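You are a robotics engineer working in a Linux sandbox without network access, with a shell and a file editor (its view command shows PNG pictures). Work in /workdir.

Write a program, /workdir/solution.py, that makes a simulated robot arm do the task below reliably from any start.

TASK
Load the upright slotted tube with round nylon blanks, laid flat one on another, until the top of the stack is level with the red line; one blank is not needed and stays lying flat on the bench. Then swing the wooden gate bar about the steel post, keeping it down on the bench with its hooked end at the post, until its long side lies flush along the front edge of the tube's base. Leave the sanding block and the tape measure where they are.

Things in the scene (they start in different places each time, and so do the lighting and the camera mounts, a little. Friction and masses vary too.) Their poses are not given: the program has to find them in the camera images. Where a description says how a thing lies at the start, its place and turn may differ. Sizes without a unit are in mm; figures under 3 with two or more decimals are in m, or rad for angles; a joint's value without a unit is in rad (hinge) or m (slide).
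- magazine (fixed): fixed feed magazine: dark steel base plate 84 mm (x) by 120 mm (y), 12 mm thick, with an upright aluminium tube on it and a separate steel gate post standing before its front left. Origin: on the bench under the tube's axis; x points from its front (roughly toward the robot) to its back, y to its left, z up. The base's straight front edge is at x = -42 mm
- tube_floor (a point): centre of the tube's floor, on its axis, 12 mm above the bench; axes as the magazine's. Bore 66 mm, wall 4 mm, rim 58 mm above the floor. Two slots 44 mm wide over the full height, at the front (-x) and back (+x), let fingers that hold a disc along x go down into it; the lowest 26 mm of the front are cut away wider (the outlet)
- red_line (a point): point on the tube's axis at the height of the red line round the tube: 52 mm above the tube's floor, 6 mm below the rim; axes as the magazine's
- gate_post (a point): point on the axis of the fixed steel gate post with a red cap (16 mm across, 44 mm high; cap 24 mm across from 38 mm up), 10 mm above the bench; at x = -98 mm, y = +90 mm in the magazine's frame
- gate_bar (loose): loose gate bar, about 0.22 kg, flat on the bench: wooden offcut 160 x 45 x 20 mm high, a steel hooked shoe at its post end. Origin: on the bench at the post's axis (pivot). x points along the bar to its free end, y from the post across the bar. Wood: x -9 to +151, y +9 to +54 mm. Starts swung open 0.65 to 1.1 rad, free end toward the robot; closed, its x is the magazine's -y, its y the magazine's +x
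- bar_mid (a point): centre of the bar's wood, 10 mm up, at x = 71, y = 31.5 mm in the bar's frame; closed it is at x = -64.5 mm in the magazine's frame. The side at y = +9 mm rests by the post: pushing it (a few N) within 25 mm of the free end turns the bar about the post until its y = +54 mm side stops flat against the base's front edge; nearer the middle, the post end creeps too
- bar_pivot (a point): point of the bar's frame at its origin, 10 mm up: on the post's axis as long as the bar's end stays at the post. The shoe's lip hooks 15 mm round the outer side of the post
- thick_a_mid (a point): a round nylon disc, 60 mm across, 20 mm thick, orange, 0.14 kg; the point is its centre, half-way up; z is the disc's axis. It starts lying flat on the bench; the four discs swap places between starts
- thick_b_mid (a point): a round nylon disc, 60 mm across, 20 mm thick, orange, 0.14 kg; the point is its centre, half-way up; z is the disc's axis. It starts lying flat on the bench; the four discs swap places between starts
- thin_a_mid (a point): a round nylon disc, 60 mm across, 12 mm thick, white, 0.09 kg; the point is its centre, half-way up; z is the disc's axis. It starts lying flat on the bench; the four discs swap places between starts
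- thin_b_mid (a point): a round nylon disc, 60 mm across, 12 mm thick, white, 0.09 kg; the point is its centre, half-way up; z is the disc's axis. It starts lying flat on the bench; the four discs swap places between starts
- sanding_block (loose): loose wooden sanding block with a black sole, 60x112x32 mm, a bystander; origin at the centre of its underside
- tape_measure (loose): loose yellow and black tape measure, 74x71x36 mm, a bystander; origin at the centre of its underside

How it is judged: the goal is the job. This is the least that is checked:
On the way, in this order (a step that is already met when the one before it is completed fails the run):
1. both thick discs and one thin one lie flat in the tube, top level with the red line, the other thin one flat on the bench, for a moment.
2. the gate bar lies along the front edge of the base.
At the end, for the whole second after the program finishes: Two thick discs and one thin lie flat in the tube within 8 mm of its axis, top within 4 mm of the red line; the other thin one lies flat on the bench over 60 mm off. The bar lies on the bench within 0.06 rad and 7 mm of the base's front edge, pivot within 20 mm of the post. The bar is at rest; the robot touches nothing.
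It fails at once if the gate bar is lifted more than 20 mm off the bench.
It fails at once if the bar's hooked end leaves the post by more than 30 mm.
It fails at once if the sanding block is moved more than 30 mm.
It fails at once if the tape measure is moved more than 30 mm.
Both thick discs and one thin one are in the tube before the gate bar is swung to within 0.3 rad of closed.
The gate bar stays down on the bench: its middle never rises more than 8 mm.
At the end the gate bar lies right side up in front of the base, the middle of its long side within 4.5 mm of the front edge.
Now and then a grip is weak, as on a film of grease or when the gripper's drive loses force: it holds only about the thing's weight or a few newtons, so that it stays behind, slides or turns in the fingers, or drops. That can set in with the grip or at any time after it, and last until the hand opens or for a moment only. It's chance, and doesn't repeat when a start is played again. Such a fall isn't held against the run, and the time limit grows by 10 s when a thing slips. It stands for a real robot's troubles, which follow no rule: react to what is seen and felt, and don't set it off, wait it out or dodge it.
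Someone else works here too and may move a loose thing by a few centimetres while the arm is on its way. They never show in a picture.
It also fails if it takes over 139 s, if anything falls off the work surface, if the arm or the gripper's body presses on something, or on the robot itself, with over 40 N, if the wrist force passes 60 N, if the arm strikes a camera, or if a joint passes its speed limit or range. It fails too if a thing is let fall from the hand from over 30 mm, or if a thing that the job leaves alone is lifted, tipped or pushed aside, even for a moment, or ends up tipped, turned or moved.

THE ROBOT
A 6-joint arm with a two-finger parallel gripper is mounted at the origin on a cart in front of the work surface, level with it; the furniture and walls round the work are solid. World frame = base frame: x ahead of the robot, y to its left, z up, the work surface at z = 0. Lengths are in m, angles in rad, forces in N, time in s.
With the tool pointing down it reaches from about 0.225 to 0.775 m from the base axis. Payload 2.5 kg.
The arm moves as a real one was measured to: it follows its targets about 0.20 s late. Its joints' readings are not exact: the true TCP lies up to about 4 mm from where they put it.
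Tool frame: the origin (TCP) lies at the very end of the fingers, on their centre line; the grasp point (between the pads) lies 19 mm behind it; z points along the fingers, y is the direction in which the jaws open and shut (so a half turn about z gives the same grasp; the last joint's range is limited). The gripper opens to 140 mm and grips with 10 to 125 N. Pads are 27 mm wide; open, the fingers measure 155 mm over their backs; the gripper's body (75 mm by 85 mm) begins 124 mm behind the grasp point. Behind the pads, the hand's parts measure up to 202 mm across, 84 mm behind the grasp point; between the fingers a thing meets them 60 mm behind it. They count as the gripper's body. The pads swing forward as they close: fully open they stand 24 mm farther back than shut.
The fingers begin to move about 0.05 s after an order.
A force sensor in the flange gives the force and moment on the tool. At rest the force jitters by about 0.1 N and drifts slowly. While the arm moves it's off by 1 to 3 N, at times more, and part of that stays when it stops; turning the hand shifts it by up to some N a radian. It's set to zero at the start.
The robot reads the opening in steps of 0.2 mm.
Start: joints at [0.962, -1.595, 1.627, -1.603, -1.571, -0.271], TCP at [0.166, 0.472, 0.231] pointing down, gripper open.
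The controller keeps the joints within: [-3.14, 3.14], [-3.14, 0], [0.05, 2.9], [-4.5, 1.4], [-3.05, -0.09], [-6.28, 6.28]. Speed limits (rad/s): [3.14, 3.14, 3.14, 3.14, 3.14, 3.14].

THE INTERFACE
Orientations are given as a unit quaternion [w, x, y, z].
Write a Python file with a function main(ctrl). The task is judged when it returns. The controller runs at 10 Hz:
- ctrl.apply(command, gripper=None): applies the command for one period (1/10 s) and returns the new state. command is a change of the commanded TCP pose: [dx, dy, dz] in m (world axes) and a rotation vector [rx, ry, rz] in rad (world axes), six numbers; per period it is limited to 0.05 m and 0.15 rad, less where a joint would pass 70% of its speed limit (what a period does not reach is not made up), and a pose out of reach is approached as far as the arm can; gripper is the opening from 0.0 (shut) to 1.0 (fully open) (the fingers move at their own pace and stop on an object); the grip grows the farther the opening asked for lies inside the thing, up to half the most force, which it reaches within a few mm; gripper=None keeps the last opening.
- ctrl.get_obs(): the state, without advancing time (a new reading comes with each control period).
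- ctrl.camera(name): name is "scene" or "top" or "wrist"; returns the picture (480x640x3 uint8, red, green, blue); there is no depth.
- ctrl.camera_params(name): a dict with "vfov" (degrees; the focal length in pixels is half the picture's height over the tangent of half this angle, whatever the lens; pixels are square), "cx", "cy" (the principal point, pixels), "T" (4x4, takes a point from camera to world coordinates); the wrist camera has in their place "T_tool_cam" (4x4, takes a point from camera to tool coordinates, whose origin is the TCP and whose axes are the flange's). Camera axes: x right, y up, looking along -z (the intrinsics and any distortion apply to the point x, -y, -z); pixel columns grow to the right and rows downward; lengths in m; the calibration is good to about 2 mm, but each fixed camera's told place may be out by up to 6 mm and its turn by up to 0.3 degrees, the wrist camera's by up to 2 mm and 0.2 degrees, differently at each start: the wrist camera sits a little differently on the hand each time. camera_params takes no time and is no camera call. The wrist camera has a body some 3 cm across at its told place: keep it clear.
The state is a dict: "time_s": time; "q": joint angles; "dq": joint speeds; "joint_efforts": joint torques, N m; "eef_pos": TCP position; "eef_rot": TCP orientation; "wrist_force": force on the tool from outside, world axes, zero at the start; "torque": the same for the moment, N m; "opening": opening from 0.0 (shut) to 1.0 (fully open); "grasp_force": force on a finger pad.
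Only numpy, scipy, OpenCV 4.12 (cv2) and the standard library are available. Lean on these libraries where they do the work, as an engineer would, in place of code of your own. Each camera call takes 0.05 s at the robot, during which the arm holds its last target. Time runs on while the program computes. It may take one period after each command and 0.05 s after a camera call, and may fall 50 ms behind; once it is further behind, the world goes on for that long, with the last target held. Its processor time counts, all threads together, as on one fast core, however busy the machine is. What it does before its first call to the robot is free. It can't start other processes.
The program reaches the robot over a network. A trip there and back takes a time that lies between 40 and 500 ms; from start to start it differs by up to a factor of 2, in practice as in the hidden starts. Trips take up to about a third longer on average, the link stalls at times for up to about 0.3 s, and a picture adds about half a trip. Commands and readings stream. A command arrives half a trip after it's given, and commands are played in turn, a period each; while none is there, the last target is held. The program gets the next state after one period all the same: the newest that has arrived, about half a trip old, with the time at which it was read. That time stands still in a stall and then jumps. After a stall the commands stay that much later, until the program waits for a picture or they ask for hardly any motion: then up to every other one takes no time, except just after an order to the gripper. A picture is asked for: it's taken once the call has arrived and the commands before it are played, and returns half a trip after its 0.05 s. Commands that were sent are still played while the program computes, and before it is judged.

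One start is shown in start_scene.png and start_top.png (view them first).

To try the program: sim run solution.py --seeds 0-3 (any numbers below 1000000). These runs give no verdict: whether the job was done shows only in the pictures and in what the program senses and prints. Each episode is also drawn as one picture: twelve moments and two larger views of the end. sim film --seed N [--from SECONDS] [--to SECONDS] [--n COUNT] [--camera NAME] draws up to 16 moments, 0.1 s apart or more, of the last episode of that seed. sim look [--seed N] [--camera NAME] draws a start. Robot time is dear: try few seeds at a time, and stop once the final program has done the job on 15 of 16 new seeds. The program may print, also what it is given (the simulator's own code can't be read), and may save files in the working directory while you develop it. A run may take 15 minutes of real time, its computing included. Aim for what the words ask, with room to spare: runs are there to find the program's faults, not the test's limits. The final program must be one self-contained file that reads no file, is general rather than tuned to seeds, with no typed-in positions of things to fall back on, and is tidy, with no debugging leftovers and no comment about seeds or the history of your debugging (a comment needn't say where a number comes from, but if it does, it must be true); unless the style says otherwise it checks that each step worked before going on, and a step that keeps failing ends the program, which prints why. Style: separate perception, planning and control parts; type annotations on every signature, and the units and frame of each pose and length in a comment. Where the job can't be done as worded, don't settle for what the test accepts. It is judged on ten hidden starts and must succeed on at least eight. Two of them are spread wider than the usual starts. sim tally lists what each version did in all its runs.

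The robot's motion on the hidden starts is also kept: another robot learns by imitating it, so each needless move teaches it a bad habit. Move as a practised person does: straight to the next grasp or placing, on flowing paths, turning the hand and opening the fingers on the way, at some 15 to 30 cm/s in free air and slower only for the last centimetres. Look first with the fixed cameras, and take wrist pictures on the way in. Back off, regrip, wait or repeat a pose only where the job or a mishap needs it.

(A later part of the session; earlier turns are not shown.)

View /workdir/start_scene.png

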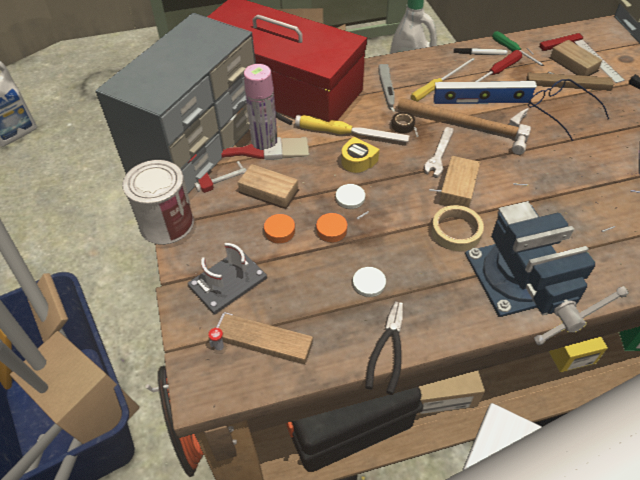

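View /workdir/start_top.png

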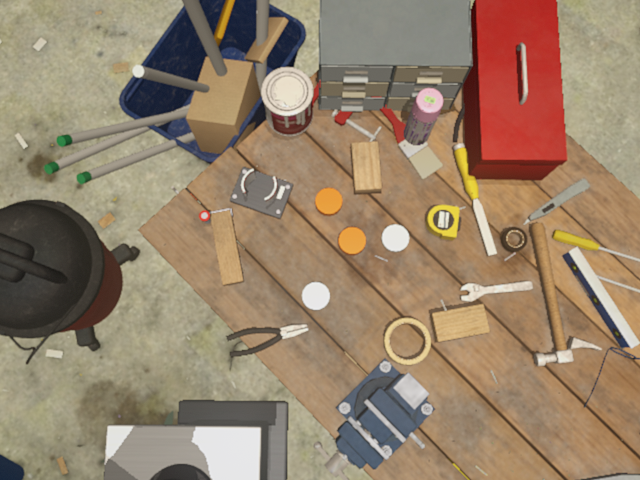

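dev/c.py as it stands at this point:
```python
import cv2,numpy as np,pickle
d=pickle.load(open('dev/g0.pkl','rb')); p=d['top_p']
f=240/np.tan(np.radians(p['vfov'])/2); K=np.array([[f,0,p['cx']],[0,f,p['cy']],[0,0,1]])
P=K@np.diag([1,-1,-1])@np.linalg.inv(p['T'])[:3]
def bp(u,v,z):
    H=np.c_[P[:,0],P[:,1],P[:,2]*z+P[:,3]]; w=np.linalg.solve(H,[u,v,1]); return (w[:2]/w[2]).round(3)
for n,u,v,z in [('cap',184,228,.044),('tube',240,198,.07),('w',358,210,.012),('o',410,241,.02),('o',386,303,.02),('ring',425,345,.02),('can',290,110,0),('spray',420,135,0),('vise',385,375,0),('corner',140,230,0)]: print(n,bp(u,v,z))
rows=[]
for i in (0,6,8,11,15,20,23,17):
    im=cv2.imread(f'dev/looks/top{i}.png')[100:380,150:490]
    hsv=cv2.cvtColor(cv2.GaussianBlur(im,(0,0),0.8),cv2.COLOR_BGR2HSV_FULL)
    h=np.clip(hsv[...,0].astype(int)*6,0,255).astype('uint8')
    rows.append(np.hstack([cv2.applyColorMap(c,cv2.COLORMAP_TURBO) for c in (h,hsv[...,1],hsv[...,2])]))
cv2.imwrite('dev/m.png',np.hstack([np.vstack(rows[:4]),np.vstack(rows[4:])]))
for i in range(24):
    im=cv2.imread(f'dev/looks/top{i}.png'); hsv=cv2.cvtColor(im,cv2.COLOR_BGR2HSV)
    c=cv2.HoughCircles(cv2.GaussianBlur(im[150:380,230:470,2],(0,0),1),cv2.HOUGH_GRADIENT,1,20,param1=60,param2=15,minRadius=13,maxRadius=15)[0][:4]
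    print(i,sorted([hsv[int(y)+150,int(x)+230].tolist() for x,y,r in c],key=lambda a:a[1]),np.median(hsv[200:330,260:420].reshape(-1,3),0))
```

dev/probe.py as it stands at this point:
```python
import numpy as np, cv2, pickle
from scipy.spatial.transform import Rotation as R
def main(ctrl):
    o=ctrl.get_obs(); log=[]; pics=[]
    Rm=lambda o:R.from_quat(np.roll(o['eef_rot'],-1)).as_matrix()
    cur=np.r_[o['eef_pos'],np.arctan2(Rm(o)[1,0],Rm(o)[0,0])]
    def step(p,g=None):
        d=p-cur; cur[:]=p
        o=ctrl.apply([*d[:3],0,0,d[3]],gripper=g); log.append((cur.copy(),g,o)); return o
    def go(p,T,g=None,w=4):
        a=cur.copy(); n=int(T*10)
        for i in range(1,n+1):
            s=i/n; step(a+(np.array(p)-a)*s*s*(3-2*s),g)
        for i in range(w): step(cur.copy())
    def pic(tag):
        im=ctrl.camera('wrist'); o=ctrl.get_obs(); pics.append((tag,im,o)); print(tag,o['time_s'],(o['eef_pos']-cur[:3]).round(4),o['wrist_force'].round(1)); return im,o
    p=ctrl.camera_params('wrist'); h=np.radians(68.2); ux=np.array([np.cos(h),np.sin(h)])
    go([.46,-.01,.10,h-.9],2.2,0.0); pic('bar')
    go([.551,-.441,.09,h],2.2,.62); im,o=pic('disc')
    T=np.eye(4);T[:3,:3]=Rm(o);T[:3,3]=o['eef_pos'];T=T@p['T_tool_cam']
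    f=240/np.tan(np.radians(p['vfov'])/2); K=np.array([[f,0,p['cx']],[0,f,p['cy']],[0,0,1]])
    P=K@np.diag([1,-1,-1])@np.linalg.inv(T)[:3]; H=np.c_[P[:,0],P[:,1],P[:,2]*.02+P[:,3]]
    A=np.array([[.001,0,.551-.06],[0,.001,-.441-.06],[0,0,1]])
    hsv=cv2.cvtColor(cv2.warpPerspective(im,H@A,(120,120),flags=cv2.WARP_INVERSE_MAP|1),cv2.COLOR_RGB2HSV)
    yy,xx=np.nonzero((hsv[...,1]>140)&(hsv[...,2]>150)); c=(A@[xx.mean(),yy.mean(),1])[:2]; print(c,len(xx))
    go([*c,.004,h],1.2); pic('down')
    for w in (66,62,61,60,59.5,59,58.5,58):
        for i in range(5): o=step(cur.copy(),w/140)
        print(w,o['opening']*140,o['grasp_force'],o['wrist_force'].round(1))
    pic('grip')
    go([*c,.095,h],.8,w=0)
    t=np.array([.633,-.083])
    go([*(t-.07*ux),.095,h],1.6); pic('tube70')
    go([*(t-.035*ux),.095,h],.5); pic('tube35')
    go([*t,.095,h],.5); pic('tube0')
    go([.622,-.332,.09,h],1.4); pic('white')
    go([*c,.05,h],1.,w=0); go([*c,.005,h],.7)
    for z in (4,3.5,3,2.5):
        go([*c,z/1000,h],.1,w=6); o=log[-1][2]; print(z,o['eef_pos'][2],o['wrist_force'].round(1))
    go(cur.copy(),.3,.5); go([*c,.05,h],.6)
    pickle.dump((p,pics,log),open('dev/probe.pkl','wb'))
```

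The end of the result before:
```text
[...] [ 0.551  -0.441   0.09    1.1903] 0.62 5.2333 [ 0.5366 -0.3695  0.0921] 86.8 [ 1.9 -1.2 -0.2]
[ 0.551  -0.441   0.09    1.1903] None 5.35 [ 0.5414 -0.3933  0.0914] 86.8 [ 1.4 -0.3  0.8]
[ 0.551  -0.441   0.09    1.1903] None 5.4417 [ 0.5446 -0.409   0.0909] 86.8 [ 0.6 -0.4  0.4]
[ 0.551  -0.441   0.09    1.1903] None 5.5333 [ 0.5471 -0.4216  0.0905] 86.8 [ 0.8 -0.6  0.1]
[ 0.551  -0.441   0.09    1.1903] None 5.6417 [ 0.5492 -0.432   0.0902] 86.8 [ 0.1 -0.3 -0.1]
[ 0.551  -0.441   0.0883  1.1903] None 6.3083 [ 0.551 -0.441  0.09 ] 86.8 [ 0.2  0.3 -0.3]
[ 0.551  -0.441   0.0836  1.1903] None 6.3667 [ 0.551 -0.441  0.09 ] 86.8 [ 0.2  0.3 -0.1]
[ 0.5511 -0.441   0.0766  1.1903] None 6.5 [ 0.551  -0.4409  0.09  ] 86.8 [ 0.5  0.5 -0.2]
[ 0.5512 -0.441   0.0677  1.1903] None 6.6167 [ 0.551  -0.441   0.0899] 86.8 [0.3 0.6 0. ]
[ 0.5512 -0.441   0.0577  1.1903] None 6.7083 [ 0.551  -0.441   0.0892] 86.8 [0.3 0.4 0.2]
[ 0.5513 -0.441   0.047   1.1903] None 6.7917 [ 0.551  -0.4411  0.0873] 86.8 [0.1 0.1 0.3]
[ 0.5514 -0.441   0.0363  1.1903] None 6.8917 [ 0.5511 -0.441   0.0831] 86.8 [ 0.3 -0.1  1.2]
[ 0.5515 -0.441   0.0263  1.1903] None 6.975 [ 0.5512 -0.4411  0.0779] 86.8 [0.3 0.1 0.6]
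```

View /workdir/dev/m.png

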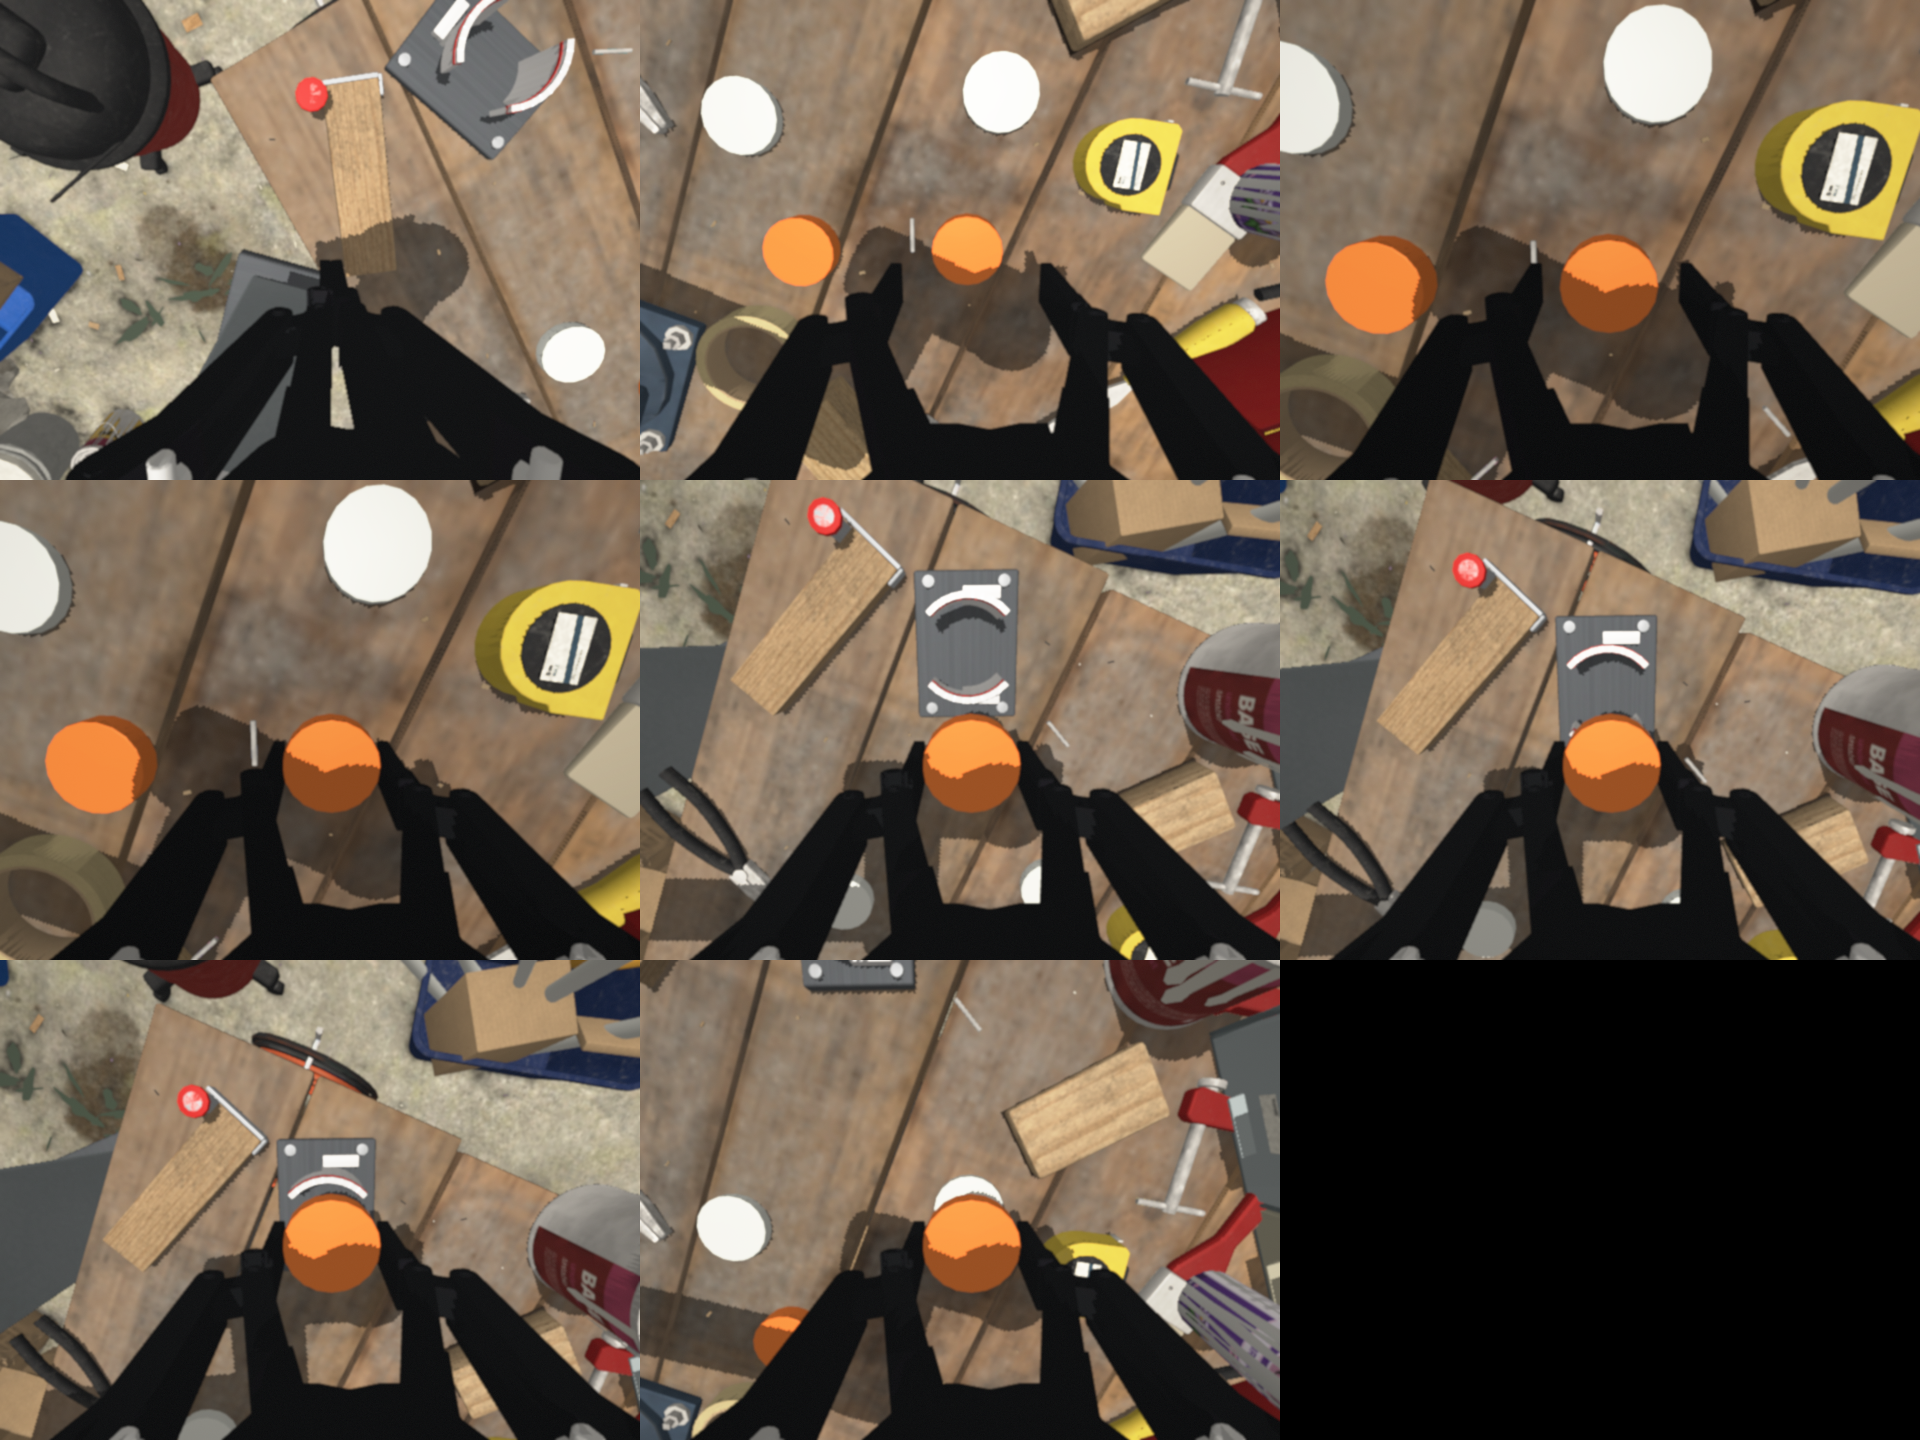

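```bash
cd /workdir; cat > solution.py <<'E'
"""Load the slotted tube with nylon blanks up to the red line, then swing the gate bar shut.

Lengths are in m, angles in rad, forces in N and times in s. Positions are in the world frame
(the robot's base, z up, bench at z = 0) unless a comment names another frame. The tool always
points down, so a tool pose is [x, y, z, heading]: the TCP and the bearing of the tool's x axis.
"""
from __future__ import annotations

from dataclasses import dataclass, replace
from typing import Any, Callable, Optional, Sequence

import cv2
import numpy as np
from scipy.ndimage import gaussian_filter1d, map_coordinates
from scipy.optimize import least_squares
from scipy.spatial.transform import Rotation

Array = np.ndarray
cv2.setNumThreads(1)

# ======================================================================================
# The parts
# ======================================================================================

DISC_RADIUS = 0.030
THICK, THIN = 0.020, 0.012               # m, thickness of an orange and of a white blank
LOAD_ORDER = (THICK, THICK, THIN)        # together they reach the red line

# Magazine frame, m.
PLATE_HALF = np.array([0.042, 0.060])    # half size of the base plate in x and y
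FLOOR_Z, RIM_Z = 0.012, 0.070            # the tube's floor and rim
BORE_RADIUS, TUBE_RADIUS = 0.033, 0.037
WALL_HALF_ANGLE = 0.75                   # rad, part of each wall that is well clear of the slots
POST = np.array([-0.098, 0.090, 0.0])    # foot of the gate post
CAP_RADIUS, CAP_Z = 0.012, 0.044

# Bar frame, m.
BAR_MIN, BAR_MAX = np.array([-0.009, 0.009]), np.array([0.151, 0.054])   # the wood's corners
BAR_TOP = 0.020

# Tool frame, m.
FULL_OPENING = 0.140
TIP_HALF = np.array([0.0135, 0.0075])    # half size of the shut fingertips in x and y

UP = np.array([0.0, 0.0, 1.0])


class StepFailed(Exception):
    """A step of the job cannot be completed; the message says why."""


@dataclass(frozen=True)
class Frame:
    """An upright frame."""
    origin: Array    # m, world
    yaw: float       # rad, about the world's z

    def turn(self, vectors: Array) -> Array:
        """Vectors (..., 3) from this frame's axes to the world's."""
        c, s = np.cos(self.yaw), np.sin(self.yaw)
        return np.asarray(vectors) @ np.array([[c, s, 0.0], [-s, c, 0.0], [0.0, 0.0, 1.0]])

    def to_world(self, points: Array) -> Array:
        """Points (..., 3; m) from this frame to the world."""
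        return self.origin + self.turn(points)

    def to_local(self, points: Array) -> Array:
        """Points (..., 3; m) from the world to this frame."""
        return Frame(self.origin, -self.yaw).turn(points - self.origin)


@dataclass(frozen=True, eq=False)
class Disc:
    """A blank as it was seen."""
    thickness: float    # m
    centre: Array       # m, world, half-way up
    axis: Array         # unit vector, world

    @property
    def tilt(self) -> float:
        """Angle from lying flat, rad."""
        return float(np.arccos(np.clip(self.axis[2], -1.0, 1.0)))

    @property
    def underside(self) -> float:
        """World height of the middle of the lower face, m."""
        return float(self.centre[2] - self.thickness / 2)


def wrap(angle: float) -> float:
    """The same angle within -pi..pi, rad."""
    return (angle + np.pi) % (2 * np.pi) - np.pi


def apart(a: Array, b: Array) -> float:
    """Horizontal distance between two points of one frame, m."""
    return float(np.linalg.norm(a[:2] - b[:2]))


def spokes(angles: Array) -> Array:
    """Horizontal unit vectors (n, 3) at the given bearings (rad)."""
    return np.column_stack([np.cos(angles), np.sin(angles), np.zeros(len(angles))])


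def gate_angle(bar: Frame, magazine: Frame) -> float:
    """How far the bar stands open, rad."""
    return wrap(magazine.yaw - np.pi / 2 - bar.yaw)


def gate_gap(bar: Frame, magazine: Frame) -> float:
    """Gap between the middle of the bar's long side and the base's front edge, m."""
    side = bar.to_world(np.array([(BAR_MIN[0] + BAR_MAX[0]) / 2, BAR_MAX[1], 0.0]))
    return float(-PLATE_HALF[0] - magazine.to_local(side)[0])


# ======================================================================================
# Perception
# ======================================================================================

REACH = (0.225, 0.775)     # m from the base axis, tool pointing down
CELL = 0.002               # m, cell size of plan views of the bench
FINGER_LEVEL = 32          # the black fingers are darker than this in every colour channel

# Weights of red, green and blue that make a part brighter than what borders it.
RED, GREEN = np.array([1.0, 0.0, 0.0]), np.array([0.0, 1.0, 0.0])
REDNESS, GREYNESS = np.array([1.0, -1.0, 0.0]), np.array([-1.0, 0.0, 1.0])


@dataclass(frozen=True)
class Grid:
    """A plan-view raster: columns run along the world's x and rows along its y."""
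    corner: Array             # m, world x and y of cell (0, 0)
    size: tuple[int, int]     # columns, rows

    @staticmethod
    def around(point: Array, half: float) -> Grid:
        """A square reaching `half` (m) to each side of a world point (m)."""
        cells = round(half / CELL)
        return Grid(point[:2] - cells * CELL, (2 * cells + 1, 2 * cells + 1))

    def to_world(self, cells: Array) -> Array:
        """(column, row) to world (x, y), m."""
        return self.corner + CELL * np.asarray(cells)

    def to_cells(self, points: Array) -> Array:
        """World points (m) to (column, row)."""
        return (points[..., :2] - self.corner) / CELL

    def sample(self, raster: Array, points: Array) -> Array:
        """The raster's values under world points (m)."""
        cells = self.to_cells(points)
        return map_coordinates(raster, [cells[..., 1], cells[..., 0]], order=1, mode="nearest")


WORKSPACE = Grid(np.array([0.0, -0.86]), (430, 860))    # all within reach ahead of the robot


class View:
    """A picture together with the place it was taken from."""

    def __init__(self, image: Array, params: dict[str, Any], camera_to_world: Array) -> None:
        """`camera_to_world` is 4x4, in m."""
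        focal = image.shape[0] / 2 / np.tan(np.radians(params["vfov"]) / 2)
        lens = np.array([[focal, 0, params["cx"]], [0, focal, params["cy"]], [0, 0, 1]])
        self.image = image
        self.eye = camera_to_world[:3, 3]    # m, world
        self._levels = image.astype(np.float32)
        self._matrix = lens @ np.diag([1, -1, -1]) @ np.linalg.inv(camera_to_world)[:3]

    def project(self, points: Array) -> Array:
        """World points (..., 3; m) to pixels (..., 2)."""
        scaled = points @ self._matrix[:, :3].T + self._matrix[:, 3]
        return scaled[..., :2] / scaled[..., 2:]

    def colours(self, pixels: Array) -> Array:
        """RGB at pixels (n, m, 2); black outside the picture."""
        return cv2.remap(self._levels, pixels.astype(np.float32), None, cv2.INTER_LINEAR)

    def plan(self, grid: Grid, height: float) -> Array:
        """The picture laid on the level plane at a world height (m), as HSV."""
        cell_to_world = np.array([[CELL, 0, grid.corner[0]], [0, CELL, grid.corner[1]],
                                  [0, 0, height], [0, 0, 1]])
        return to_hsv(cv2.warpPerspective(self._levels, self._matrix @ cell_to_world, grid.size,
                                          flags=cv2.INTER_LINEAR | cv2.WARP_INVERSE_MAP))


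def to_hsv(rgb: Array) -> Array:
    """Float RGB to hue (degrees), saturation (0..1) and value (0..255)."""
    return cv2.cvtColor(rgb, cv2.COLOR_RGB2HSV)


def round_kernel(radius: float) -> Array:
    """A filled circle of the given radius (m) in plan-view cells."""
    size = 2 * round(radius / CELL) + 1
    return cv2.getStructuringElement(cv2.MORPH_ELLIPSE, (size, size))


def edges(points: Array, outward: Array, colour: Array) -> Array:
    """Outline rows: a point (m), the outward direction there, and the colour weights."""
    return np.hstack([points, outward, np.tile(colour, (len(points), 1))])


def rectangle(low: Array, high: Array, height: float) -> tuple[Array, Array]:
    """Points (m) and outward directions round a level rectangle, in its corners' frame."""
    points, outward = [], []
    for across in (0, 1):
        along = np.arange(low[1 - across] + 0.004, high[1 - across] - 0.003, 0.004)
        for level, sign in ((low[across], -1.0), (high[across], 1.0)):
            side = np.full((len(along), 3), height)
            side[:, across], side[:, 1 - across] = level, along
            points.append(side)
            outward.append(np.tile(sign * np.eye(3)[across], (len(along), 1)))
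    return np.vstack(points), np.vstack(outward)


def snap_to_edges(view: View, outline: Array, reach: float) -> tuple[Array, Array, Array]:
    """Find the picture's edge within `reach` pixels of each outline point.

    Returns the edge pixels, the directions searched along, and which points have an edge.
    """
    pixels = view.project(outline[:, :3])
    normals = view.project(outline[:, :3] + 0.001 * outline[:, 3:6]) - pixels
    normals /= np.linalg.norm(normals, axis=1, keepdims=True)
    step = 0.25
    offsets = np.arange(-reach - 1, reach + 1 + step, step)
    rgb = view.colours(pixels[:, None] + offsets[:, None] * normals[:, None])
    signal = np.einsum("nmc,nc->nm", rgb, outline[:, 6:])
    inside = np.abs(offsets) <= reach
    fall = -gaussian_filter1d(signal, 0.6 / step, order=1, mode="nearest")[:, inside] / step
    best = np.argmax(fall, axis=1)
    found = ((fall.max(axis=1) > 0.025 * rgb.max(axis=(1, 2)))
             & (best > 0) & (best < fall.shape[1] - 1)
             & (rgb.max(axis=2).min(axis=1) > FINGER_LEVEL))
    return pixels + offsets[inside][best, None] * normals, normals, found


def fit_outline(view: View, model: Callable[[Array], Array], guess: Array, spread: Array,
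                reaches: Sequence[float]) -> tuple[Array, float]:
    """Adjust a model's parameters until its outline lies on the picture's edges.

    `spread` is how far each parameter may be from the guess, in its own unit; `reaches` are the
    search widths of the passes, in pixels. Returns the parameters and the share of the outline
    that lies on an edge.
    """
    def misfit(scaled: Array) -> Array:
        pixels = view.project(model(guess + scaled * spread)[:, :3])
        return np.r_[np.sum((pixels - targets) * normals, axis=1)[found], 0.5 * scaled]

    scaled = np.zeros(len(guess))
    for reach in reaches:
        targets, normals, found = snap_to_edges(view, model(guess + scaled * spread), reach)
        scaled = least_squares(misfit, scaled, loss="cauchy", f_scale=reach / 4,
                               ftol=1e-3, max_nfev=12).x
    on_edge = np.abs(misfit(scaled)[:-len(guess)]) < 1.0
    return guess + scaled * spread, float(on_edge.sum() / len(found))


def blank_coloured(hsv: Array, thickness: float) -> Array:
    """Where the colour is that of a blank of this thickness (m), lit or shaded."""
    hue, saturation, value = cv2.split(hsv)
    if thickness == THICK:
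        return (hue > 15) & (hue < 49) & (saturation > 0.53) & (value > 95)
    return (saturation < 0.18) & (value > 105)


def fit_disc(view: View, guess: Disc, free: bool,
             reaches: Sequence[float] = (5, 3, 2)) -> tuple[Disc, float]:
    """Fit a blank's upper face; height and tilt are fitted only if `free`.

    Also returns a score from 0 to 1 of how well its edge and its colour match.
    """
    ring = spokes(np.linspace(0, 2 * np.pi, 72, endpoint=False))

    def lean(p: Array) -> Array:
        return Rotation.from_rotvec([p[3], p[4], 0.0]).as_matrix()

    def model(p: Array) -> Array:    # p: the face's centre (m), its tilt about x and y (rad)
        outward = ring @ lean(p).T
        return edges(p[:3] + DISC_RADIUS * outward, outward, RED)

    start = np.r_[guess.centre + guess.axis * guess.thickness / 2, np.cross(UP, guess.axis)[:2]]
    spread = np.array([0.01, 0.01, 0.01, 0.1, 0.1] if free else [0.01, 0.01, 1e-6, 1e-6, 1e-6])
    p, support = fit_outline(view, model, start, spread, reaches)
    face = p[:3] + np.array([0.3, 0.6, 0.85])[:, None, None] * (model(p)[:, :3] - p[:3])
    coloured = blank_coloured(to_hsv(view.colours(view.project(face))), guess.thickness).mean()
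    axis = lean(p)[:, 2]
    return Disc(guess.thickness, p[:3] - axis * guess.thickness / 2, axis), support * coloured ** 2


def find_discs(view: View, grid: Grid, bench: float, close_up: bool) -> list[Disc]:
    """The blanks within a grid; `bench` is the bench's world height (m).

    A close-up also shows whether a blank lies on or leans against something.
    """
    inner, outer = round_kernel(DISC_RADIUS), round_kernel(DISC_RADIUS + 0.008)
    inner = np.pad(inner, (len(outer) - len(inner)) // 2).astype(np.float32)
    halo = outer * (1 - inner)
    spot = inner / inner.sum() - halo / halo.sum()
    discs = []
    for thickness in (THICK, THIN):
        mask = blank_coloured(view.plan(grid, bench + thickness), thickness)
        response = cv2.filter2D(mask.astype(np.float32), -1, spot, borderType=cv2.BORDER_CONSTANT)
        scored = []
        for _ in range(5):
            _, peak, _, cell = cv2.minMaxLoc(response)
            if peak < 0.45:
                break
            cv2.circle(response, cell, round(DISC_RADIUS / CELL), 0.0, -1)
            guess = Disc(thickness, np.r_[grid.to_world(cell), bench + thickness / 2], UP)
            if not REACH[0] < np.linalg.norm(guess.centre[:2]) < REACH[1]:
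                continue
            disc, score = fit_disc(view, guess, free=False)
            if close_up and score < 0.85:
                raised, raised_score = fit_disc(view, guess, free=True, reaches=(12, 6, 3, 2))
                if raised_score > score + 0.15 and raised.underside > bench - 0.004:
                    disc, score = raised, raised_score
            if score > (0.45 if close_up else 0.65):
                scored.append((score, disc))
        discs += [disc for _, disc in sorted(scored, key=lambda pair: -pair[0])[:2]]
    return discs


def fit_magazine(view: View, guess: Frame, close_up: bool) -> tuple[Frame, float]:
    """Fit the rim, the base plate and the post's cap; a close-up also gives their height."""
    arc = np.linspace(-WALL_HALF_ANGLE, WALL_HALF_ANGLE, 20)
    walls = spokes(np.r_[arc + np.pi / 2, arc - np.pi / 2])
    cap = spokes(np.linspace(0, 2 * np.pi, 30, endpoint=False))
    plate, outward = rectangle(-PLATE_HALF, PLATE_HALF, FLOOR_Z)
    side_shows = np.sum((guess.to_local(view.eye) - plate) * outward, axis=1) > 0
    plate[side_shows, 2] = 0.0
    local = np.vstack([edges(TUBE_RADIUS * walls + RIM_Z * UP, walls, GREEN),
                       edges(BORE_RADIUS * walls + RIM_Z * UP, -walls, GREEN),
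                       edges(POST + CAP_RADIUS * cap + CAP_Z * UP, cap, REDNESS),
                       edges(plate, outward, GREYNESS)])
    if close_up:
        return fit_frame(view, local, guess, 0.004, (14, 8, 4, 2))
    return fit_frame(view, local, guess, 1e-6, (4, 2, 2))


def fit_frame(view: View, local: Array, guess: Frame, height_spread: float,
              reaches: Sequence[float]) -> tuple[Frame, float]:
    """Fit an upright part from its outline in its own frame; `height_spread` is in m."""
    def model(p: Array) -> Array:    # p: origin (m) and yaw (rad)
        frame = Frame(p[:3], p[3])
        return np.hstack([frame.to_world(local[:, :3]), frame.turn(local[:, 3:6]), local[:, 6:]])

    p, support = fit_outline(view, model, np.r_[guess.origin, guess.yaw],
                             np.array([0.01, 0.01, height_spread, 0.1]), reaches)
    return Frame(p[:3], float(p[3])), support


def filled(low: Array, high: Array) -> Array:
    """Points (m) spread over a level rectangle, in its corners' frame."""
    x, y = np.meshgrid(np.linspace(low[0], high[0], 12), np.linspace(low[1], high[1], 8))
    return np.column_stack([x.ravel(), y.ravel(), np.zeros(x.size)])


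def find_magazine(view: View) -> Optional[Frame]:
    """Search the workspace for a red cap with the grey base plate in its place beside it."""
    hue, saturation, value = cv2.split(view.plan(WORKSPACE, CAP_Z))
    red = (((hue < 14) | (hue > 340)) & (saturation > 0.4) & (value > 110)).astype(np.uint8)
    _, saturation, value = cv2.split(view.plan(WORKSPACE, FLOOR_Z))
    grey = ((saturation < 0.17) & (value > FINGER_LEVEL)).astype(np.float32)
    on_plate = filled(-PLATE_HALF + 0.004, PLATE_HALF - 0.004)
    off_plate, _ = rectangle(-PLATE_HALF - 0.007, PLATE_HALF + 0.007, 0.0)

    def plate_match(frame: Frame) -> float:
        return float(WORKSPACE.sample(grey, frame.to_world(on_plate)).mean()
                     - WORKSPACE.sample(grey, frame.to_world(off_plate)).mean())

    fits = []
    for contour in cv2.findContours(red, cv2.RETR_EXTERNAL, cv2.CHAIN_APPROX_NONE)[0]:
        cell, radius = cv2.minEnclosingCircle(contour)
        if 0.6 < radius * CELL / CAP_RADIUS < 1.5:
            post = np.r_[WORKSPACE.to_world(cell), 0.0]
            guess = max((Frame(Frame(post, yaw).to_world(-POST), yaw)
                         for yaw in np.arange(-np.pi / 2, np.pi / 2, 0.04)), key=plate_match)
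            if plate_match(guess) > 0.4:
                fits.append(fit_magazine(view, guess, close_up=False))
    magazine, support = max(fits, key=lambda fit: fit[1], default=(None, 0.0))
    return magazine if support > 0.4 else None


def hue_shift(hsv: Array) -> Array:
    """Hue relative to the brown bench, degrees; pale wood is a few degrees yellower."""
    hue, saturation, value = cv2.split(hsv)
    brown = (hue > 15) & (hue < 42) & (saturation > 0.25) & (saturation < 0.5) & (value > 60)
    return hue - (np.median(hue[brown]) if brown.any() else 0.0)


def find_bar(view: View, magazine: Frame) -> Optional[Frame]:
    """Search round the post for the bar's pale wood, then fit its upper face."""
    post = magazine.to_world(POST)
    grid = Grid.around(post, 0.2)
    hsv = view.plan(grid, post[2] + BAR_TOP)
    shift = cv2.medianBlur(hue_shift(hsv), 3)
    wood = (shift > 2.5) & (shift < 14) & (hsv[..., 1] > 0.28) & (hsv[..., 1] < 0.58)
    wood = np.where(hsv[..., 2] > FINGER_LEVEL, wood, 0.4).astype(np.float32)

    border, play = 0.008, 0.024    # m: bench shown round the template; the pivot's search range
    length, width = np.round((BAR_MAX - BAR_MIN) / CELL).astype(int)
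    template = np.pad(np.ones((width, length), np.float32), round(border / CELL))
    template -= template.mean()
    rows, columns = np.array(template.shape) + 2 * round(play / CELL)
    matches = []
    for angle in np.arange(-0.1, 1.6, 0.03):
        frame = Frame(post, magazine.yaw - np.pi / 2 - angle)
        corner = frame.to_world(np.r_[BAR_MIN - border - play + CELL / 2, 0.0])
        warp = np.column_stack([frame.turn(np.eye(3))[:2, :2].T, grid.to_cells(corner)])
        patch = cv2.warpAffine(wood, warp, (columns, rows),
                               flags=cv2.INTER_LINEAR | cv2.WARP_INVERSE_MAP)
        _, score, _, cell = cv2.minMaxLoc(cv2.matchTemplate(patch, template, cv2.TM_CCORR))
        pivot = frame.to_world(np.r_[np.array(cell) * CELL - play, 0.0])
        matches.append((score, Frame(pivot, frame.yaw)))
    guess = max(matches, key=lambda match: match[0])[1]
    outline = edges(*rectangle(BAR_MIN, BAR_MAX, BAR_TOP), np.array([0.5, 1.0, -1.0]))
    bar, support = fit_frame(view, outline, guess, 1e-6, (6, 3, 2))
    return bar if support > 0.35 else None


def find_held_disc(view: View, expected: Disc, jaw_axis: Array) -> Optional[Disc]:
    """The blank in the hand, which may have slid or turned about the jaws' axis (world)."""
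    disc, score = fit_disc(view, expected, free=True, reaches=(6, 3, 2))
    if score < 0.6:
        for slide, turn in ((0.005, 0.0), (0.005, 0.35), (0.005, -0.35), (0.005, 0.7), (0.005, -0.7)):
            guess = Disc(expected.thickness, expected.centre - slide * UP,
                         Rotation.from_rotvec(turn * jaw_axis).apply(UP))
            other, other_score = fit_disc(view, guess, free=True, reaches=(12, 6, 3, 2))
            if other_score > score + 0.05:
                disc, score = other, other_score
    return disc if score > 0.35 else None


def stack_shows(view: View, magazine: Frame, stack: Sequence[float]) -> bool:
    """Whether the last of these blanks (thicknesses, m) lies flat in the tube at its level."""
    level = FLOOR_Z + sum(stack) - stack[-1] / 2    # m, magazine frame
    expected = Disc(stack[-1], magazine.to_world(level * UP), UP)
    disc, score = fit_disc(view, expected, free=True, reaches=(4, 3, 2))
    return (score > 0.35 and disc.tilt < 0.2 and apart(disc.centre, expected.centre) < 0.007
            and abs(disc.centre[2] - expected.centre[2]) < 0.006)


@dataclass(frozen=True)
class Clutter:
    """Plan-view distances (m) to everything on the bench but the blanks."""
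    grid: Grid
    to_any: Array
    to_bulky: Array    # to things so broad that they may also be tall


def map_clutter(view: View, discs: Sequence[Disc]) -> Clutter:
    """Mark all that is not coloured like the bench."""
    hsv = view.plan(WORKSPACE, BAR_TOP)
    shift = cv2.medianBlur(hue_shift(hsv), 5)
    taken = ((np.abs(shift) > 3.5) | (hsv[..., 1] < 0.15) | (hsv[..., 1] > 0.6)
             | (hsv[..., 2] < 60)).astype(np.uint8)
    for disc in discs:
        cell = np.round(WORKSPACE.to_cells(disc.centre)).astype(int)
        cv2.circle(taken, cell.tolist(), round((DISC_RADIUS + 0.006) / CELL), 0, -1)
    taken = cv2.morphologyEx(taken, cv2.MORPH_OPEN, round_kernel(0.002))
    _, labels, stats, _ = cv2.connectedComponentsWithStats(taken)
    taken[stats[labels, cv2.CC_STAT_AREA] * CELL ** 2 < 0.02 ** 2] = 0
    bulky = cv2.morphologyEx(taken, cv2.MORPH_OPEN, round_kernel(0.04))
    return Clutter(WORKSPACE, *(CELL * cv2.distanceTransform(1 - mask, cv2.DIST_L2, 5)
                                for mask in (taken, bulky)))
E
cat > dev/t1.py <<'E'
import sys,pickle,time; sys.path.insert(0,'.')
from solution import *
np.set_printoptions(precision=4,suppress=True)
d=pickle.load(open('dev/g0.pkl','rb'))
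def draw(im,v,pts,c):
    for u in v.project(pts): cv2.circle(im,(int(round(u[0])),int(round(u[1]))),0,c,-1)
tiles=[];maps=[]
for i in range(24):
    im=cv2.imread(f'dev/looks/top{i}.png'); v=View(im[...,::-1].copy(),d['top_p'],d['top_p']['T'])
    t=time.process_time(); ds=find_discs(v,WORKSPACE,0,False); t1=time.process_time(); m=find_magazine(v); t2=time.process_time(); b=find_bar(v,m); t3=time.process_time(); c=map_clutter(v,ds); t4=time.process_time()
    print(i,len(ds),m.origin,round(m.yaw,2),b and (round(gate_angle(b,m),2),b.to_local(m.to_world(POST))),np.diff([t,t1,t2,t3,t4]))
    if i==0: m0=m
    for x in ds: draw(im,v,x.centre+UP*x.thickness/2+.03*spokes(np.arange(0,6.3,.2)),(255,0,0))
    draw(im,v,m.to_world(rectangle(-PLATE_HALF,PLATE_HALF,.012)[0]),(0,255,0))
    if b: draw(im,v,b.to_world(rectangle(BAR_MIN,BAR_MAX,.02)[0]),(255,0,0))
    for mask,col in ((c.to_any==0,(0,0,255)),(c.to_bulky==0,(255,0,255))):
        for ct in cv2.findContours(mask.astype('uint8'),cv2.RETR_LIST,cv2.CHAIN_APPROX_NONE)[0]:
            w=WORKSPACE.to_world(ct[:,0]); draw(im,v,np.c_[w,np.full(len(w),.02)],col)
    tiles.append(im[100:420,150:490])
cv2.imwrite('dev/m.png',np.vstack([np.hstack(tiles[r*6:r*6+6]) for r in range(4)]))
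p,pics,log=pickle.load(open('dev/probe.pkl','rb'))
for tag,im,o in pics:
    T=np.eye(4);T[:3,:3]=Rotation.from_quat(np.roll(o['eef_rot'],-1)).as_matrix();T[:3,3]=o['eef_pos']
    v=View(im,p,T@p['T_tool_cam']); print(tag)
    t=time.process_time()
    for x in find_discs(v,Grid.around(o['eef_pos'],.25),0,True):
        f,s=fit_disc(v,x,True); print('   ',x.thickness,x.centre,round(x.tilt,2),'free',f.centre,round(f.tilt,2),round(s,2))
    print('  t',time.process_time()-t)
    if tag[:3] in('tub','bar'):
        m,s=fit_magazine(v,m0,True); b=find_bar(v,m); print('  mag',m,s,gate_angle(b,m),b.to_local(m.to_world(POST)))
    if tag[:3] in ('tub','whi','gri'):
        f,s=fit_disc(v,Disc(THICK,o['eef_pos']+.006*UP,UP),True,(6,3,2)); print('  held',(f.centre-T[:3,3])@T[:3,:3],f.tilt,s)
E
python3 dev/t1.py
```

View /workdir/dev/m.png

```text
0 4 [ 0.6348 -0.0833 -0.    ] -0.37 (0.78, array([-0.0004, -0.    ,  0.    ])) [1.8853 0.4506 0.2053 0.0621]
1 4 [ 0.6658 -0.0853  0.    ] 0.02 (0.93, array([-0.001 ,  0.0009, -0.    ])) [0.572  0.2984 0.2034 0.0574]
2 4 [ 0.67   -0.1369 -0.    ] -0.31 (1.09, array([ 0.0025, -0.0001,  0.    ])) [0.2389 0.059  0.2072 0.0564]
3 4 [ 0.628  -0.1398 -0.    ] -0.12 (1.04, array([ 0.0022, -0.0001,  0.    ])) [0.3985 0.1808 0.203  0.0574]
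4 4 [ 0.6085 -0.1113 -0.    ] -0.28 (1.03, array([-0.0002,  0.0002,  0.    ])) [0.2143 0.0926 0.2025 0.0561]
5 4 [ 0.6779 -0.2035 -0.    ] -0.22 (1.09, array([ 0.004 , -0.0003,  0.    ])) [0.4094 0.2532 0.2049 0.0554]
6 4 [ 0.7012 -0.1138 -0.    ] -0.24 (0.96, array([0.0019, 0.0002, 0.    ])) [0.2237 0.0465 0.2031 0.0576]
7 4 [ 0.6332 -0.0524  0.    ] -0.27 (0.73, array([-0.0016,  0.0017, -0.    ])) [0.2396 0.0483 0.2024 0.0563]
8 4 [ 0.6012 -0.0489 -0.    ] 0.03 (0.94, array([0.0025, 0.0001, 0.    ])) [0.2185 0.0536 0.2056 0.0562]
9 4 [ 0.6731 -0.1678 -0.    ] -0.15 (0.69, array([ 0.0024, -0.0007,  0.    ])) [0.2267 0.1408 0.2031 0.0548]
10 4 [ 0.6306 -0.1705 -0.    ] -0.19 (0.73, array([ 0.0027, -0.0007,  0.    ])) [0.2577 0.1635 0.2045 0.0563]
11 4 [ 0.611  -0.1326 -0.    ] -0.39 (1.04, array([-0.0003, -0.0004,  0.    ])) [0.2404 0.0597 0.2015 0.0571]
12 4 [ 0.6359 -0.0975 -0.    ] -0.32 (1.05, array([0.0039, 0.0002, 0.    ])) [0.2259 0.0649 0.2038 0.0554]
13 4 [ 0.6923 -0.1179  0.    ] -0.25 (1.11, array([-0.0012,  0.0008,  0.    ])) [0.2478 0.0826 0.2036 0.0563]
14 4 [ 0.6641 -0.2314 -0.    ] -0.04 (0.78, array([-0.0006,  0.0002,  0.    ])) [0.2117 0.2194 0.2036 0.0576]
15 4 [ 0.6923 -0.1281 -0.    ] -0.42 (0.94, array([-0.001 ,  0.0004,  0.    ])) [0.3459 0.2731 0.2022 0.0579]
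16 4 [ 0.6509 -0.0915 -0.    ] -0.26 (0.72, array([ 0.0024, -0.0003,  0.    ])) [0.2208 0.1279 0.2062 0.056 ]
17 4 [ 0.6158 -0.0492  0.    ] -0.21 (0.83, array([-0.0014,  0.001 , -0.    ])) [0.2253 0.0766 0.2039 0.056 ]
18 4 [ 0.6493 -0.1338 -0.    ] -0.4 (0.84, array([ 0.0036, -0.0003,  0.    ])) [0.2424 0.0688 0.2303 0.0565]
19 4 [ 0.6067 -0.1344 -0.    ] -0.34 (0.86, array([ 0.0039, -0.0006,  0.    ])) [0.2344 0.1762 0.2055 0.0569]
20 4 [ 0.6671 -0.0555 -0.    ] -0.15 (0.67, array([-0.0016, -0.0001, -0.    ])) [0.2298 0.1388 0.2046 0.056 ]
21 4 [ 0.6339 -0.1034 -0.    ] -0.35 (1.05, array([ 0.0033, -0.0005,  0.    ])) [0.2568 0.3802 0.2046 0.1192]
22 4 [ 0.6718 -0.1085 -0.    ] -0.14 (0.73, array([0.0027, 0.0003, 0.    ])) [0.2449 0.139  0.2087 0.0655]
23 4 [ 0.6377 -0.0851 -0.    ] -0.26 (1.01, array([ 0.0021, -0.0003,  0.    ])) [0.2312 0.1031 0.2064 0.0581]
bar
  t 0.060572478000000984
  mag Frame(origin=array([ 0.632 , -0.0834,  0.0024]), yaw=-0.3665229633495045) 0.5673076923076923 0.77359702341777 [-0.0004  0.0008  0.    ]
disc
    0.02 [ 0.4167 -0.3899  0.01  ] 0.0 free [ 0.4183 -0.3898  0.0132] 0.01 1.0
    0.02 [ 0.5509 -0.4423  0.01  ] 0.0 free [ 0.5514 -0.4414  0.0138] 0.03 0.99
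    0.012 [ 0.6229 -0.3337  0.006 ] 0.0 free [ 0.6225 -0.3341  0.0088] 0.02 1.0
    0.012 [ 0.4214 -0.2722  0.006 ] 0.0 free [ 0.422  -0.2726  0.0072] 0.01 1.0
  t 0.1565162089999994
down
    0.02 [ 0.5507 -0.4427  0.01  ] 0.0 free [ 0.5509 -0.4421  0.0115] 0.01 1.0
    0.02 [ 0.416  -0.3897  0.01  ] 0.0 free [ 0.4164 -0.3897  0.0106] 0.01 0.94
    0.012 [ 0.6231 -0.3335  0.006 ] 0.0 free [ 0.623  -0.3336  0.0068] 0.01 1.0
  t 0.17018688000000282
grip
    0.02 [ 0.4159 -0.3897  0.01  ] 0.0 free [ 0.4163 -0.3897  0.0106] 0.01 0.96
    0.02 [ 0.5522 -0.4433  0.01  ] 0.0 free [ 0.5523 -0.4428  0.0115] 0.01 0.72
    0.012 [ 0.6231 -0.3334  0.006 ] 0.0 free [ 0.6229 -0.3336  0.0067] 0.01 1.0
  t 0.18137380499999978
  held [-0.0013  0.0012 -0.0074] 0.00897301354251574 0.7222222222222222
tube70
  t 0.10858879299999913
  mag Frame(origin=array([ 0.6322, -0.0839,  0.0017]), yaw=-0.3695508722957293) 0.7596153846153846 0.7707610860444598 [-0.0005  0.0004  0.    ]
  held [-0.0008  0.0013 -0.0083] 0.011761091212652118 0.7361111111111112
tube35
  t 0.10184771400000159
  mag Frame(origin=array([ 0.6325, -0.0839,  0.0017]), yaw=-0.36876783503540483) 0.6730769230769231 0.7713962587382741 [-0.0005  0.0003  0.    ]
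  held [-0.0008  0.0012 -0.0085] 0.012094574813523625 0.7361111111111112
tube0
  t 0.134669983000002
  mag Frame(origin=array([ 0.6324, -0.0842,  0.0019]), yaw=-0.37034389850928917) 0.5961538461538461 0.7704256801681684 [-0.0005  0.0002  0.    ]
  held [-0.001   0.0012 -0.0081] 0.007758931182731978 0.7222222222222222
white
    0.012 [ 0.4215 -0.2729  0.006 ] 0.0 free [ 0.4223 -0.2729  0.0071] 0.01 1.0
  t 0.08544626899999841
  held [-0.001   0.0013 -0.008 ] 0.006414376939516858 0.7222222222222222
```

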